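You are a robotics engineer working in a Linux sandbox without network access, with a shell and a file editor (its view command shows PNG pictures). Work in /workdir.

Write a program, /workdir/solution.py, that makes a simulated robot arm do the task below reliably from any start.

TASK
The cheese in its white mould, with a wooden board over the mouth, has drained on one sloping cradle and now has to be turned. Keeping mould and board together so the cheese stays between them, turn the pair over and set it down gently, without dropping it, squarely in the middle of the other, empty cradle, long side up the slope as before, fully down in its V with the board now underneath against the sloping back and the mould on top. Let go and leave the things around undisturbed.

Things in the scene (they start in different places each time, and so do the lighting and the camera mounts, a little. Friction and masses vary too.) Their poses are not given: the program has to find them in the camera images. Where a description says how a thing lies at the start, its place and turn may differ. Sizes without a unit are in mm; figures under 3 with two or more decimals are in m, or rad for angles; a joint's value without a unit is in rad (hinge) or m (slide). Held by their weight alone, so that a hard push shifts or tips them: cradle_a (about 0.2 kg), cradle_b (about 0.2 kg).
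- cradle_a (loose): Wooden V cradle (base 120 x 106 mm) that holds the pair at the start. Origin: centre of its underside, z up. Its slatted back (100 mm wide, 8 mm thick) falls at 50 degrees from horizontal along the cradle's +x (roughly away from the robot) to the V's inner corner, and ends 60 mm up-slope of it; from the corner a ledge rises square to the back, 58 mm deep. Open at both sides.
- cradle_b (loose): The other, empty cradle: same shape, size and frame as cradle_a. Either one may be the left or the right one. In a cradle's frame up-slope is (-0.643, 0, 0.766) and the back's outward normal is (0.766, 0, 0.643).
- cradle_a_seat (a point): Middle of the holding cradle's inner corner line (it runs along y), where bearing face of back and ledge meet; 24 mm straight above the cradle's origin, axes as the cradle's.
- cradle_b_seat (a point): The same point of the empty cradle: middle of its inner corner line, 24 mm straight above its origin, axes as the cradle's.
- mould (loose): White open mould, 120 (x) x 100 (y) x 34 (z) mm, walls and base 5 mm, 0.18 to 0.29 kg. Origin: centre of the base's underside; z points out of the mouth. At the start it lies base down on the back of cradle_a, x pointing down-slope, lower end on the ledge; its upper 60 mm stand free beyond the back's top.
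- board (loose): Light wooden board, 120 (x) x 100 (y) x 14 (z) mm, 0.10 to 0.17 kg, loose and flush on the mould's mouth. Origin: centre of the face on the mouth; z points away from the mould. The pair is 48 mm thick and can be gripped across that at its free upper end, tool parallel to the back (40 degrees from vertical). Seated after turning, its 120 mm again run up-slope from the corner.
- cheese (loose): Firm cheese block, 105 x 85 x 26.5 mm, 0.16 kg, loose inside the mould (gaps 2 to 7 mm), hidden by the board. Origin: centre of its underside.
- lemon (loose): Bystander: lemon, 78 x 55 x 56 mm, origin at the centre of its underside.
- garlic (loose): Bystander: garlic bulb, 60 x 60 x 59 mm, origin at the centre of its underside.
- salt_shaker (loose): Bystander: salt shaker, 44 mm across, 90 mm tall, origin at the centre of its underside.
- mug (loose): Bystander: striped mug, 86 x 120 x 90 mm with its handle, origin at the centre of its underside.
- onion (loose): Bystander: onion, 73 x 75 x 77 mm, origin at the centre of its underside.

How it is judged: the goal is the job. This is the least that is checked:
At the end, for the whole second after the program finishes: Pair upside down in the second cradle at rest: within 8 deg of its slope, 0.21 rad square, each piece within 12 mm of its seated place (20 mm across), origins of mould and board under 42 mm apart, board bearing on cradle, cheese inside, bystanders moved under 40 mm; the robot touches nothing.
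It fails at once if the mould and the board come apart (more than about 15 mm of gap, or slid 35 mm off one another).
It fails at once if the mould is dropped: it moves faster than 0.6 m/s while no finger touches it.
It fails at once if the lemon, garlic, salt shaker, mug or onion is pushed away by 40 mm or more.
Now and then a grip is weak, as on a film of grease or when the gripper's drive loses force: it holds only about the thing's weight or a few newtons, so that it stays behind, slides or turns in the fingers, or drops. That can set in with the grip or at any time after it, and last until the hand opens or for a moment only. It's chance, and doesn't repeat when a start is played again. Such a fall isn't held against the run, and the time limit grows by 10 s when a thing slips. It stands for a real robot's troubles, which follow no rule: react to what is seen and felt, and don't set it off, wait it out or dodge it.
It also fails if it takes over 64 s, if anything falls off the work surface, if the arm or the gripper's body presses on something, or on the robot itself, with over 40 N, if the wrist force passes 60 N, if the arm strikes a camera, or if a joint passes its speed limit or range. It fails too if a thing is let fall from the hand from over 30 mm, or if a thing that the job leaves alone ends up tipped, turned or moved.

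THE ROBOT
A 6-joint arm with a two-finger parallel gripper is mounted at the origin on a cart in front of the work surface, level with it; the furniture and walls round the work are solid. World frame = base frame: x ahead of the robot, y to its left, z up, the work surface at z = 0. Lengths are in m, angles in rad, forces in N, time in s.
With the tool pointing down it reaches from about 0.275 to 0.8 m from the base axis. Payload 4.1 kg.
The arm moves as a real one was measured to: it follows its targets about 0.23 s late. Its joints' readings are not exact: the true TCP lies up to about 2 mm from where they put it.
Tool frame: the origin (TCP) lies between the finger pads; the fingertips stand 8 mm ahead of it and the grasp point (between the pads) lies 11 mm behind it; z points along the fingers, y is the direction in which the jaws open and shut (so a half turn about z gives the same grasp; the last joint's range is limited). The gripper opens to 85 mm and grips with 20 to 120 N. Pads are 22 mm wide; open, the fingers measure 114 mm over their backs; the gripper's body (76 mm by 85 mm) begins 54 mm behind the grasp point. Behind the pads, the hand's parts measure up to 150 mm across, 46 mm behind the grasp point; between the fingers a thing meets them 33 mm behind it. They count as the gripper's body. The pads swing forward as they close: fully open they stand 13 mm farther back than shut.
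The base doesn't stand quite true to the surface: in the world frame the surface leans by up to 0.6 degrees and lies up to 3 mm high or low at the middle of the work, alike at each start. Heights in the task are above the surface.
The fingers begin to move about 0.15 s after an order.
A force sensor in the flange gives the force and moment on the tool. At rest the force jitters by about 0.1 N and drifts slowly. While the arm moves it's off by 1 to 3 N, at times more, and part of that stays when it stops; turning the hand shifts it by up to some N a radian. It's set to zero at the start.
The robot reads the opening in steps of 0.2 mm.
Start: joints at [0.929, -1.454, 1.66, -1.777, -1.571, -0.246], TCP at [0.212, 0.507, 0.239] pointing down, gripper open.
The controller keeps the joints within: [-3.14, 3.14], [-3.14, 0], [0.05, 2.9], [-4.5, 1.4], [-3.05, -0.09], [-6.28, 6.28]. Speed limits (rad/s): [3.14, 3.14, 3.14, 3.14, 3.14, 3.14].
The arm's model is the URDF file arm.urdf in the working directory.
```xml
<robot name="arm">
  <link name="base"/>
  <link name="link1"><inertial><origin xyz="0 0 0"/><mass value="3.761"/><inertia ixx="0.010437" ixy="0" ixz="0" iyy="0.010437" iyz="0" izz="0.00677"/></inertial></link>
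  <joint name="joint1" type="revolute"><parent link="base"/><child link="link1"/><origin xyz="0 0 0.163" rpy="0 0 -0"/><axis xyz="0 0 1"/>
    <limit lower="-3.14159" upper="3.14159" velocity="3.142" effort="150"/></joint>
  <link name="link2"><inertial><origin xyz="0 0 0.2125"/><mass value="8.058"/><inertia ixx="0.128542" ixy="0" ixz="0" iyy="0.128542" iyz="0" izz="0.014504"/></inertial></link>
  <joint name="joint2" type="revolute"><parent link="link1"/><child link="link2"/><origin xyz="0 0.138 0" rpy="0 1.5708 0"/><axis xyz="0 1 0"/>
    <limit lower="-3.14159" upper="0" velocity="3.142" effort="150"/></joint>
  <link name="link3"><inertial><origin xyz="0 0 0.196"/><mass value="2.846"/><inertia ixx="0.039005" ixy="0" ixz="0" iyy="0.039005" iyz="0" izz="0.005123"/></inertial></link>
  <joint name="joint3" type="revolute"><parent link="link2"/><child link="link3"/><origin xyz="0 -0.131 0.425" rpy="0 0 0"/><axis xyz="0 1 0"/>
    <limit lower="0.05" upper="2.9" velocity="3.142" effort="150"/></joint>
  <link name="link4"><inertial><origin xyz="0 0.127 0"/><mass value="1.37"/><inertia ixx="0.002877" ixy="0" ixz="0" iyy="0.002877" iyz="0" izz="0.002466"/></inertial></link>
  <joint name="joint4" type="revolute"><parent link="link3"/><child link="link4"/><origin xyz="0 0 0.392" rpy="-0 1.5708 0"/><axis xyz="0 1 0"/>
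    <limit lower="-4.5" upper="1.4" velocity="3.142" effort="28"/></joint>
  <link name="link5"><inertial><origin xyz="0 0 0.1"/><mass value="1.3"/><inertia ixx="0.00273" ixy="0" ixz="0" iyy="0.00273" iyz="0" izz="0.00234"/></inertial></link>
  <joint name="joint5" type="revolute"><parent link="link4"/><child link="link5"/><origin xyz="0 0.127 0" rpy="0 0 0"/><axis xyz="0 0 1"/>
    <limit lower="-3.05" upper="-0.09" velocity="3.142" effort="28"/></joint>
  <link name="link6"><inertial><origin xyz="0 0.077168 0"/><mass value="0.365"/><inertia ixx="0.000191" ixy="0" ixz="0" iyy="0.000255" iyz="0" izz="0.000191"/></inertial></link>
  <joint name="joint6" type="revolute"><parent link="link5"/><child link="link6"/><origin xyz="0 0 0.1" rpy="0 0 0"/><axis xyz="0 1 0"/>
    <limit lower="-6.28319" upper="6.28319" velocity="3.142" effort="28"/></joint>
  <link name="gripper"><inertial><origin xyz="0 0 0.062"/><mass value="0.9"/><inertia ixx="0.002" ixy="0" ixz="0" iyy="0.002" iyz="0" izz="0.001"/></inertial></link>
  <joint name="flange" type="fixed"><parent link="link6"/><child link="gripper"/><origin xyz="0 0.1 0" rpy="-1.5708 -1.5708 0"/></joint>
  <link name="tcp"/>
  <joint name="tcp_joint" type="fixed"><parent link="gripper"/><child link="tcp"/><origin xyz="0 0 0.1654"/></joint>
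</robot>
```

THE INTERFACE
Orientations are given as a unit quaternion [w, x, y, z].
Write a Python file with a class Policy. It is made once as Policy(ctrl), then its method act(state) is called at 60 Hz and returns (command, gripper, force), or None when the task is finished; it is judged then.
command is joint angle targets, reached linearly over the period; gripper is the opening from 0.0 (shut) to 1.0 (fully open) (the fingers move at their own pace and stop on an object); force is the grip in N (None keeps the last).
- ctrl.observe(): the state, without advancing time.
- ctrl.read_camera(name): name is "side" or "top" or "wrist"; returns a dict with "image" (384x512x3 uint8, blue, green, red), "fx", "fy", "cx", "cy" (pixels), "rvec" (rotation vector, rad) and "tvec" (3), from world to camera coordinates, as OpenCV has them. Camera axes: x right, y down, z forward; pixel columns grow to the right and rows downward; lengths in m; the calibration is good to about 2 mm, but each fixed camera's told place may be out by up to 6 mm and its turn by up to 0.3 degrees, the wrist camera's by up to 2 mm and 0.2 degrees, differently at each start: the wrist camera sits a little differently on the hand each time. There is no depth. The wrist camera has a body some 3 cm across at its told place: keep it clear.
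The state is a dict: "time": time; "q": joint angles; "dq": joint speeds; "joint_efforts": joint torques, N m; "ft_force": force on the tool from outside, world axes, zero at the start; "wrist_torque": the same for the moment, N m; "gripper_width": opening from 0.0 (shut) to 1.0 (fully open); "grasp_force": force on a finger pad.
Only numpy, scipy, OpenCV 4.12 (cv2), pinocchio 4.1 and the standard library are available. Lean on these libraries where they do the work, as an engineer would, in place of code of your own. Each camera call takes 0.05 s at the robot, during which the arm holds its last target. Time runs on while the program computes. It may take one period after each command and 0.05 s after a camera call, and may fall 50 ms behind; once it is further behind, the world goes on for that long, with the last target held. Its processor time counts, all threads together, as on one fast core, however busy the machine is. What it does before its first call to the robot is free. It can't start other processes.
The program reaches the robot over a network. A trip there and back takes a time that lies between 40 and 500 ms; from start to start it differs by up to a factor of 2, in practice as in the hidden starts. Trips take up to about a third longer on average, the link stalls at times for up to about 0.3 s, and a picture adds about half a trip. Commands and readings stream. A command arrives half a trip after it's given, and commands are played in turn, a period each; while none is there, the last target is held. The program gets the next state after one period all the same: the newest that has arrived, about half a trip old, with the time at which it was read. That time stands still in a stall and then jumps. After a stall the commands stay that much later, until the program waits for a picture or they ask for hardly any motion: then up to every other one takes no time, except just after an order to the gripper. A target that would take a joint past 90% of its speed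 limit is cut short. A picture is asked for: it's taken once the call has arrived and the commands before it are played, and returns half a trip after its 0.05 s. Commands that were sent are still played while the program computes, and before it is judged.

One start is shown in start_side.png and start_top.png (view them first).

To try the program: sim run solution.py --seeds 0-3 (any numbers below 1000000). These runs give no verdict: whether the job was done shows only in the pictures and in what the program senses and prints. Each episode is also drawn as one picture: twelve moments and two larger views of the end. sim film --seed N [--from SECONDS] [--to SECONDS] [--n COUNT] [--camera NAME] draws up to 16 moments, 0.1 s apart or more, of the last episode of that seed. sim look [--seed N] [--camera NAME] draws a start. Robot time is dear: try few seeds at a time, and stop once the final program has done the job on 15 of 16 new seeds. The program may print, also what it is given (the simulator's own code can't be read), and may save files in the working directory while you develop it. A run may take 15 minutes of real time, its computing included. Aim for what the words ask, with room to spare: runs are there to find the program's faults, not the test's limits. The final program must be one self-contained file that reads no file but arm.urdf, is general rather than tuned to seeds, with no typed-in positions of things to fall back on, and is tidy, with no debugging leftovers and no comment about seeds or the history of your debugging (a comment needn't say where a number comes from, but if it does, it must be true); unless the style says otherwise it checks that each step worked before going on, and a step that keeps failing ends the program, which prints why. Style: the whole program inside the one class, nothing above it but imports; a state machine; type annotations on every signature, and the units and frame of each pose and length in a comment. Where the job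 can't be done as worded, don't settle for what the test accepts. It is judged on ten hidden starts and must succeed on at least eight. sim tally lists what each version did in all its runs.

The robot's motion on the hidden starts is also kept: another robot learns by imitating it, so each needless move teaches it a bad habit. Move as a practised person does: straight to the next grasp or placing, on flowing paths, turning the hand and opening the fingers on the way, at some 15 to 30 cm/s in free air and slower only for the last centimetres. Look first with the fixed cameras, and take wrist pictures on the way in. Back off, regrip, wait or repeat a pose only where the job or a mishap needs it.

View /workdir/start_side.png

View /workdir/start_top.png

```bash
cd /workdir; ls -la; sim --help; sim run --help; sim look --help; sim film --help; nproc; python -V
```

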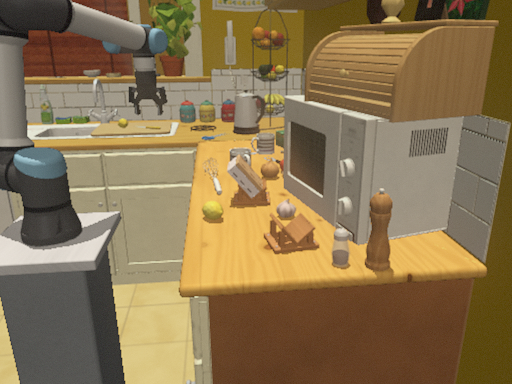

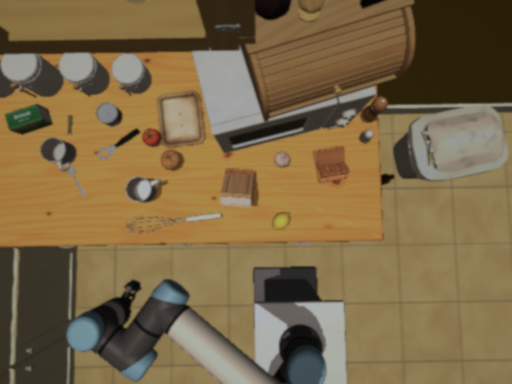

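```text
total 544
drwxr-xr-x  3 agent agent   4096 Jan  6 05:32 .
drwxr-xr-x 23 root  root    4096 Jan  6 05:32 ..
-rw-r--r--  1 agent agent   2853 Jan  1  1970 arm.urdf
drwxr-xr-x  2 agent agent   4096 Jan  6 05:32 pics
-rw-r--r--  1 agent agent 314617 Jan  1  1970 start_side.png
-rw-r--r--  1 agent agent 223910 Jan  1  1970 start_top.png
usage: sim [-h] {run,look,film,tally} ...

positional arguments:
  {run,look,film,tally}

options:
  -h, --help            show this help message and exit
usage: sim run [-h] [--seeds SEEDS] [--film] program

positional arguments:
  program

options:
  -h, --help     show this help message and exit
  --seeds SEEDS
  --film
usage: sim look [-h] [--seed SEED] [--camera CAMERA]

options:
  -h, --help       show this help message and exit
  --seed SEED
  --camera CAMERA
usage: sim film [-h] [--seed SEED] [--from START] [--to STOP] [--n N]
                [--camera CAMERA]

options:
  -h, --help       show this help message and exit
  --seed SEED
  --from START
  --to STOP
  --n N
  --camera CAMERA
4
Python 3.13.15
```

```bash
cd /workdir; cat arm.urdf | head -5; for s in 0 1 2 3; do sim look --seed $s; done; sim look --seed 0 --camera wrist; ls pics; sim tally; python -c "import matplotlib; print('mpl')"; pip list 2>/dev/null
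```

```text
<robot name="arm">
  <link name="base"/>
  <link name="link1"><inertial><origin xyz="0 0 0"/><mass value="3.761"/><inertia ixx="0.010437" ixy="0" ixz="0" iyy="0.010437" iyz="0" izz="0.00677"/></inertial></link>
  <joint name="joint1" type="revolute"><parent link="base"/><child link="link1"/><origin xyz="0 0 0.163" rpy="0 0 -0"/><axis xyz="0 0 1"/>
    <limit lower="-3.14159" upper="3.14159" velocity="3.142" effort="150"/></joint>
picture: /workdir/pics/look_1.png
picture: /workdir/pics/look_2.png
picture: /workdir/pics/look_3.png
picture: /workdir/pics/look_4.png
picture: /workdir/pics/look_5.png
look_1.png
look_2.png
look_3.png
look_4.png
look_5.png
no runs yet
Traceback (most recent call last):
  File "<string>", line 1, in <module>
    import matplotlib; print('mpl')
    ^^^^^^^^^^^^^^^^^
ModuleNotFoundError: No module named 'matplotlib'
```

View /workdir/pics/look_1.png

View /workdir/pics/look_2.png

View /workdir/pics/look_3.png

View /workdir/pics/look_5.png

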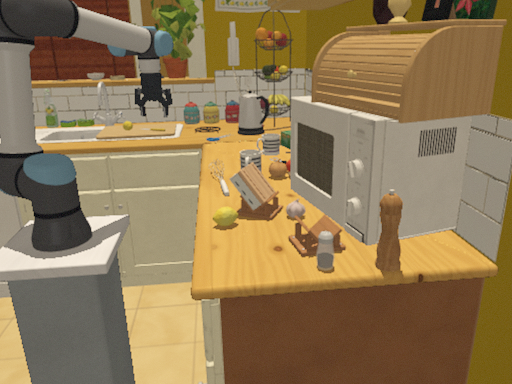

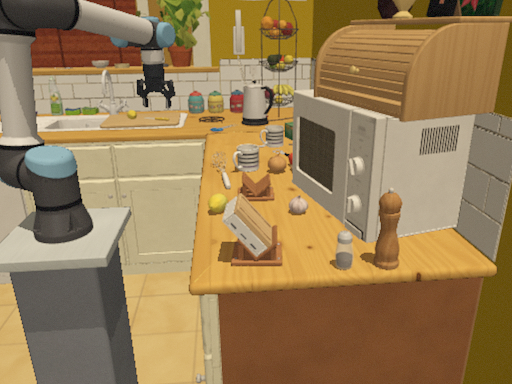

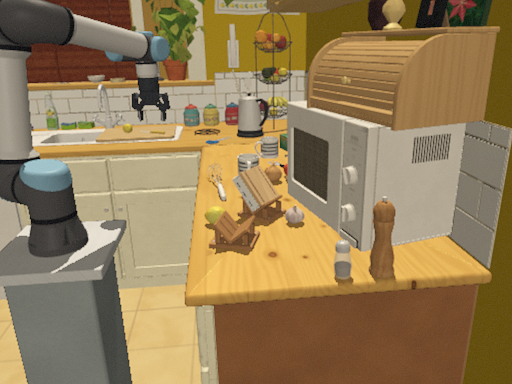

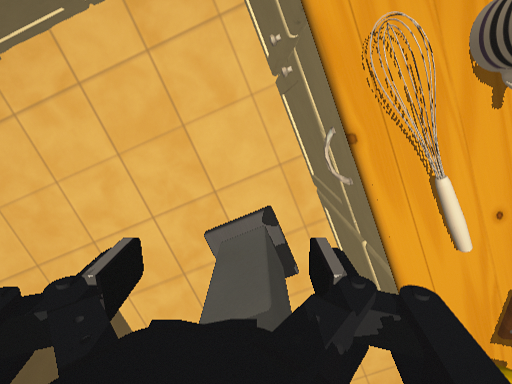

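```bash
cd /workdir; mkdir -p dev data; cat > dev/cap.py <<'E'
import numpy as np, pickle, time, os, glob
class Policy:
    def __init__(s, ctrl): s.c=ctrl
    def act(s, st):
        d={'state':st}
        for n in ('side','top','wrist'):
            d[n]=s.c.read_camera(n); print(n, s.c.observe()['time'], d[n]['rvec'], d[n]['tvec'], d[n]['fx'],d[n]['fy'],d[n]['cx'],d[n]['cy'], list(d[n]))
        print(st)
        k='%08x'%(abs(int(d['side']['tvec'][0]*1e9)))
        print('KEY',k, os.getcwd())
        pickle.dump(d,open('data/start_%s.pkl'%k,'wb'))
        return None
E
sim run dev/cap.py --seeds 0-1; ls data
```

```text
seed 0: ran (2.72 s)
  peaks (forces smoothed over 0.04 s; joint_speed as a share of its limit): {'wrist_N': 0.02, 'joint_speed': 0.0}
  printed:
    side 0.325 [ 1.89424147 -0.123364    0.05812171] [-0.54645752  0.14940246  1.16863809] 423.88226166516034 423.88226166516034 261.0684567473856 185.02315512463508 ['image', 'fx', 'fy', 'cx', 'cy', 'rvec', 'tvec']
    top 0.7833 [ 2.1742969  -2.16767579  0.12166485] [0.13941411 0.58905523 1.33613679] 385.6134334314619 385.6134334314619 260.2751963588992 184.5185389503327 ['image', 'fx', 'fy', 'cx', 'cy', 'rvec', 'tvec']
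    wrist 1.275 [-2.82199608  0.56706131  0.07518481] [-0.01614884  0.49609584  0.52450358] 277.74412615494407 277.74412615494407 255.42036759918457 191.92354831727562 ['image', 'fx', 'fy', 'cx', 'cy', 'rvec', 'tvec']
    {'time': 0.0, 'q': array([ 0.928896, -1.4535  ,  1.659996, -1.777296, -1.5708  , -0.246108]), 'dq': array([ 0.00107468, -0.00032106, -0.00065831, -0.00146637, -0.00075039,
           -0.00047244]), 'joint_efforts': array([ 4.28576177e-02, -2.76135207e+01, -2.27157287e+01, -2.55555346e+00,
           -3.87881295e-03,  1.05660087e-02]), 'ft_force': array([0., 0., 0.]), 'wrist_torque': array([-3.73022421e-05, -5.24854464e-04,  3.17489924e-04]), 'grasp_force': 0.0, 'gripper_width': 0.9991100702576111}
    KEY 209247ad /workdir
seed 1: ran (2.44 s)
  peaks (forces smoothed over 0.04 s; joint_speed as a share of its limit): {'wrist_N': 0.02, 'joint_speed': 0.0}
  printed:
    side 0.275 [ 1.9294818  -0.10264671  0.05677632] [-0.55246741  0.12505623  1.18061749] 423.88226166516034 423.88226166516034 261.0684567473856 185.02315512463508 ['image', 'fx', 'fy', 'cx', 'cy', 'rvec', 'tvec']
    top 0.6583 [ 2.16517764 -2.20635178  0.10019528] [0.13399342 0.55258711 1.3463975 ] 385.6134334314619 385.6134334314619 260.2751963588992 184.5185389503327 ['image', 'fx', 'fy', 'cx', 'cy', 'rvec', 'tvec']
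    wrist 1.0333 [-2.82199613  0.56706115  0.07518461] [-0.01615086  0.49609578  0.52450313] 277.74412615494407 277.74412615494407 255.42036759918457 191.92354831727562 ['image', 'fx', 'fy', 'cx', 'cy', 'rvec', 'tvec']
    {'time': 0.0, 'q': array([ 0.928896, -1.4535  ,  1.659996, -1.777296, -1.5708  , -0.246096]), 'dq': array([-0.00011808,  0.00051975, -0.00040391, -0.0008203 ,  0.00256867,
            0.00103254]), 'joint_efforts': array([ 4.85704467e-02, -2.76480662e+01, -2.27026900e+01, -2.55164114e+00,
            2.52324922e-02,  2.45608773e-02]), 'ft_force': array([0., 0., 0.]), 'wrist_torque': array([0.00608336, 0.00405534, 0.00229228]), 'grasp_force': 0.0, 'gripper_width': 0.9991100702576111}
    KEY 20edfbd3 /workdir
2 run
start_209247ad.pkl
start_20edfbd3.pkl
```

```bash
cd /workdir; cat > dev/common.py <<'E'
import numpy as np, cv2, pickle, glob, pinocchio as pin
np.set_printoptions(precision=4,suppress=True,linewidth=150)
M=pin.buildModelFromUrdf('/workdir/arm.urdf'); D=M.createData(); F=M.getFrameId('tcp')
def fk(q):
    pin.framesForwardKinematics(M,D,np.array(q)); return D.oMf[F].homogeneous.copy()
def T_cw(c):
    T=np.eye(4);T[:3,:3]=cv2.Rodrigues(np.array(c['rvec']))[0];T[:3,3]=c['tvec'];return T
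def proj(c,P):
    T=T_cw(c);p=np.atleast_2d(P)@T[:3,:3].T+T[:3,3]
    return np.c_[p[:,0]/p[:,2]*c['fx']+c['cx'],p[:,1]/p[:,2]*c['fy']+c['cy']]
def back(c,uv,z):
    T=np.linalg.inv(T_cw(c));d=T[:3,:3]@[(uv[0]-c['cx'])/c['fx'],(uv[1]-c['cy'])/c['fy'],1]
    return T[:3,3]+d*(z-T[2,3])/d[2]
E
cat > dev/a.py <<'E'
from common import *
rows=[]
for f in sorted(glob.glob('../data/start_*')):
    d=pickle.load(open(f,'rb'))
    print(np.linalg.inv(fk(d['state']['q']))@np.linalg.inv(T_cw(d['wrist'])))
    print(fk(d['state']['q']))
    for n in('side','top'): print(np.linalg.inv(T_cw(d[n]))[:3,3])
    a=cv2.resize(d['side']['image'][140:290,180:380],None,fx=4,fy=4,interpolation=cv2.INTER_CUBIC)
    b=cv2.resize(d['top']['image'][110:260,190:390],None,fx=4,fy=4,interpolation=cv2.INTER_CUBIC)
    rows.append(np.hstack([a,b]))
    for uv in [(228,152),(375,110),(382,240),(250,243)]: print(back(d['top'],uv,0))
cv2.imwrite('../pics/a.png',np.vstack(rows))
E
cd dev; python a.py
```

View /workdir/pics/a.png

```text
[[-0.0007 -0.9645 -0.2641  0.067 ]
 [ 1.     -0.0009  0.0005  0.0163]
 [-0.0007 -0.2641  0.9645 -0.1355]
 [ 0.      0.      0.      1.    ]]
[[ 0.3855  0.9227  0.      0.212 ]
 [ 0.9227 -0.3855 -0.      0.5075]
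 [-0.      0.     -1.      0.2393]
 [ 0.      0.      0.      1.    ]]
[ 0.4322 -1.1156  0.5053]
[0.4457 0.1509 1.3893]
[0.7109 0.2592 0.    ]
[ 0.871  -0.2835  0.    ]
[ 0.3938 -0.295   0.    ]
[0.382  0.1771 0.    ]
[[-0.0007 -0.9645 -0.2641  0.067 ]
 [ 1.     -0.0009  0.0005  0.0163]
 [-0.0007 -0.2641  0.9645 -0.1355]
 [ 0.      0.      0.      1.    ]]
[[ 0.3855  0.9227  0.      0.212 ]
 [ 0.9227 -0.3855 -0.      0.5075]
 [-0.      0.     -1.      0.2393]
 [ 0.      0.      0.      1.    ]]
[ 0.4498 -1.1105  0.5285]
[0.4455 0.1401 1.3849]
[0.6771 0.238  0.    ]
[ 0.8235 -0.3032  0.    ]
[ 0.3498 -0.3078  0.    ]
[0.3487 0.1639 0.    ]
```

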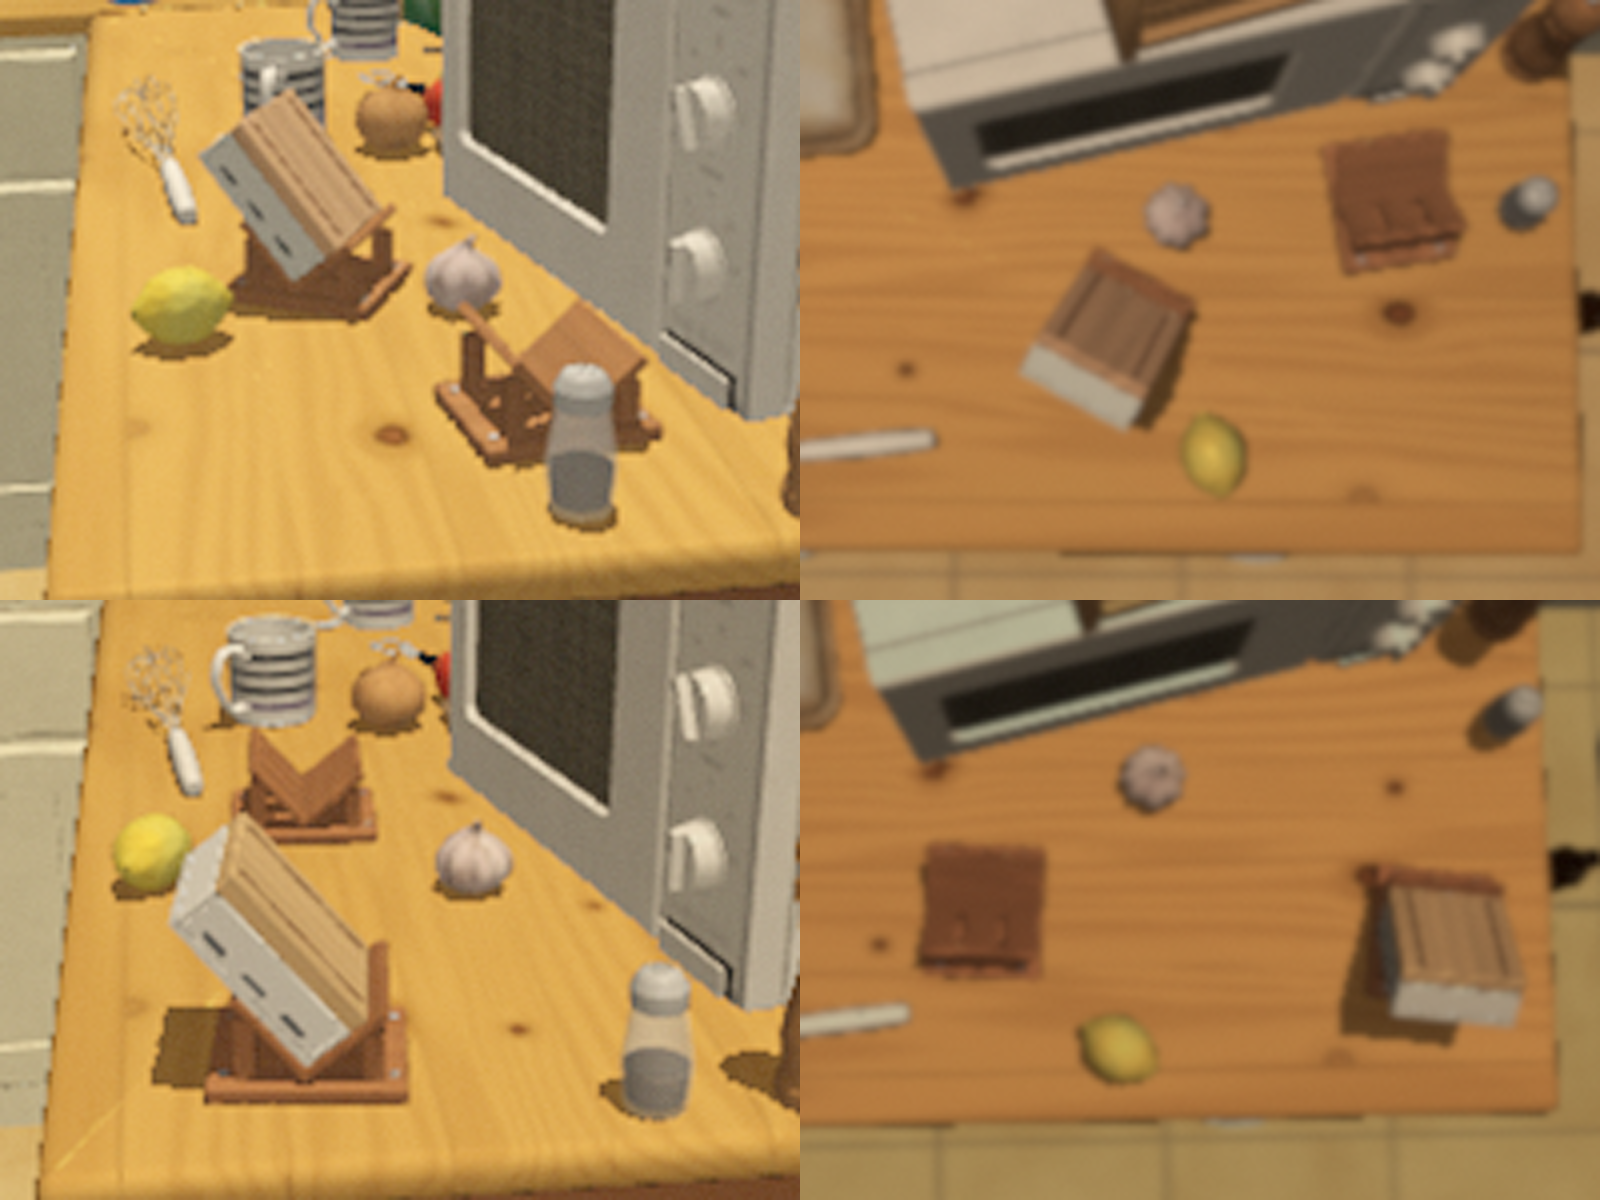

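```bash
cd /workdir; cat > dev/cap.py <<'E'
import numpy as np, pickle, glob
class Policy:
    def __init__(s, ctrl): s.c=ctrl
    def act(s, st):
        d={'state':st}
        for n in ('side','top'): d[n]=s.c.read_camera(n)
        k='%08x'%(abs(int(d['side']['tvec'][0]*1e9)))
        print('KEY',k)
        pickle.dump(d,open('data/start_%s.pkl'%k,'wb'))
        return None
E
sim run dev/cap.py --seeds 2-17 | grep -E "seed|KEY" | paste - - | tee dev/keys.txt
cd dev; python - <<'E'
from common import *
import re,shutil
keys={0:'209247ad',1:'20edfbd3'}
for l in open('keys.txt'):
    m=re.match(r'seed (\d+).*KEY (\w+)',l)
    if m: keys[int(m[1])]=m[2]
for s,k in keys.items(): shutil.move(f'../data/start_{k}.pkl',f'../data/s{s:03d}.pkl')
ims=[]
for f in sorted(glob.glob('../data/s0*')):
    d=pickle.load(open(f,'rb'))
    ims.append(np.hstack([cv2.resize(d['side']['image'][140:290,180:380],None,fx=1.6,fy=1.6,interpolation=cv2.INTER_CUBIC),cv2.resize(d['top']['image'][110:260,190:390],None,fx=1.6,fy=1.6,interpolation=cv2.INTER_CUBIC)]))
cv2.imwrite('../pics/a.png',np.vstack([np.hstack(ims[i:i+3]) for i in range(0,18,3)]))
d=pickle.load(open('../data/s001.pkl','rb'))
print(back(d['top'],(190+185/4,110+310/4),.04),back(d['top'],(190+650/4,110+340/4),.08))
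E
```

View /workdir/pics/a.png

```text
seed 2: ran (2.13 s)	    KEY 217fe679
seed 3: ran (2.28 s)	    KEY 2197685e
seed 4: ran (1.87 s)	    KEY 21c61e27
seed 5: ran (1.92 s)	    KEY 2090f882
seed 6: ran (2.23 s)	    KEY 21133db4
seed 7: ran (2.06 s)	    KEY 20ddefd5
seed 8: ran (2.07 s)	    KEY 2231d071
seed 9: ran (1.96 s)	    KEY 21acd53d
seed 10: ran (2.28 s)	    KEY 20cb687a
seed 11: ran (1.88 s)	    KEY 20e67786
seed 12: ran (2.04 s)	    KEY 21968b82
seed 13: ran (2.23 s)	    KEY 21e01e33
seed 14: ran (1.92 s)	    KEY 21e0f0e2
seed 15: ran (1.91 s)	    KEY 21b308a5
seed 16: ran (2.1 s)	    KEY 20a86954
seed 17: ran (1.97 s)	    KEY 2013016a
[0.5446 0.2079 0.04  ] [ 0.5088 -0.1882  0.08  ]
```

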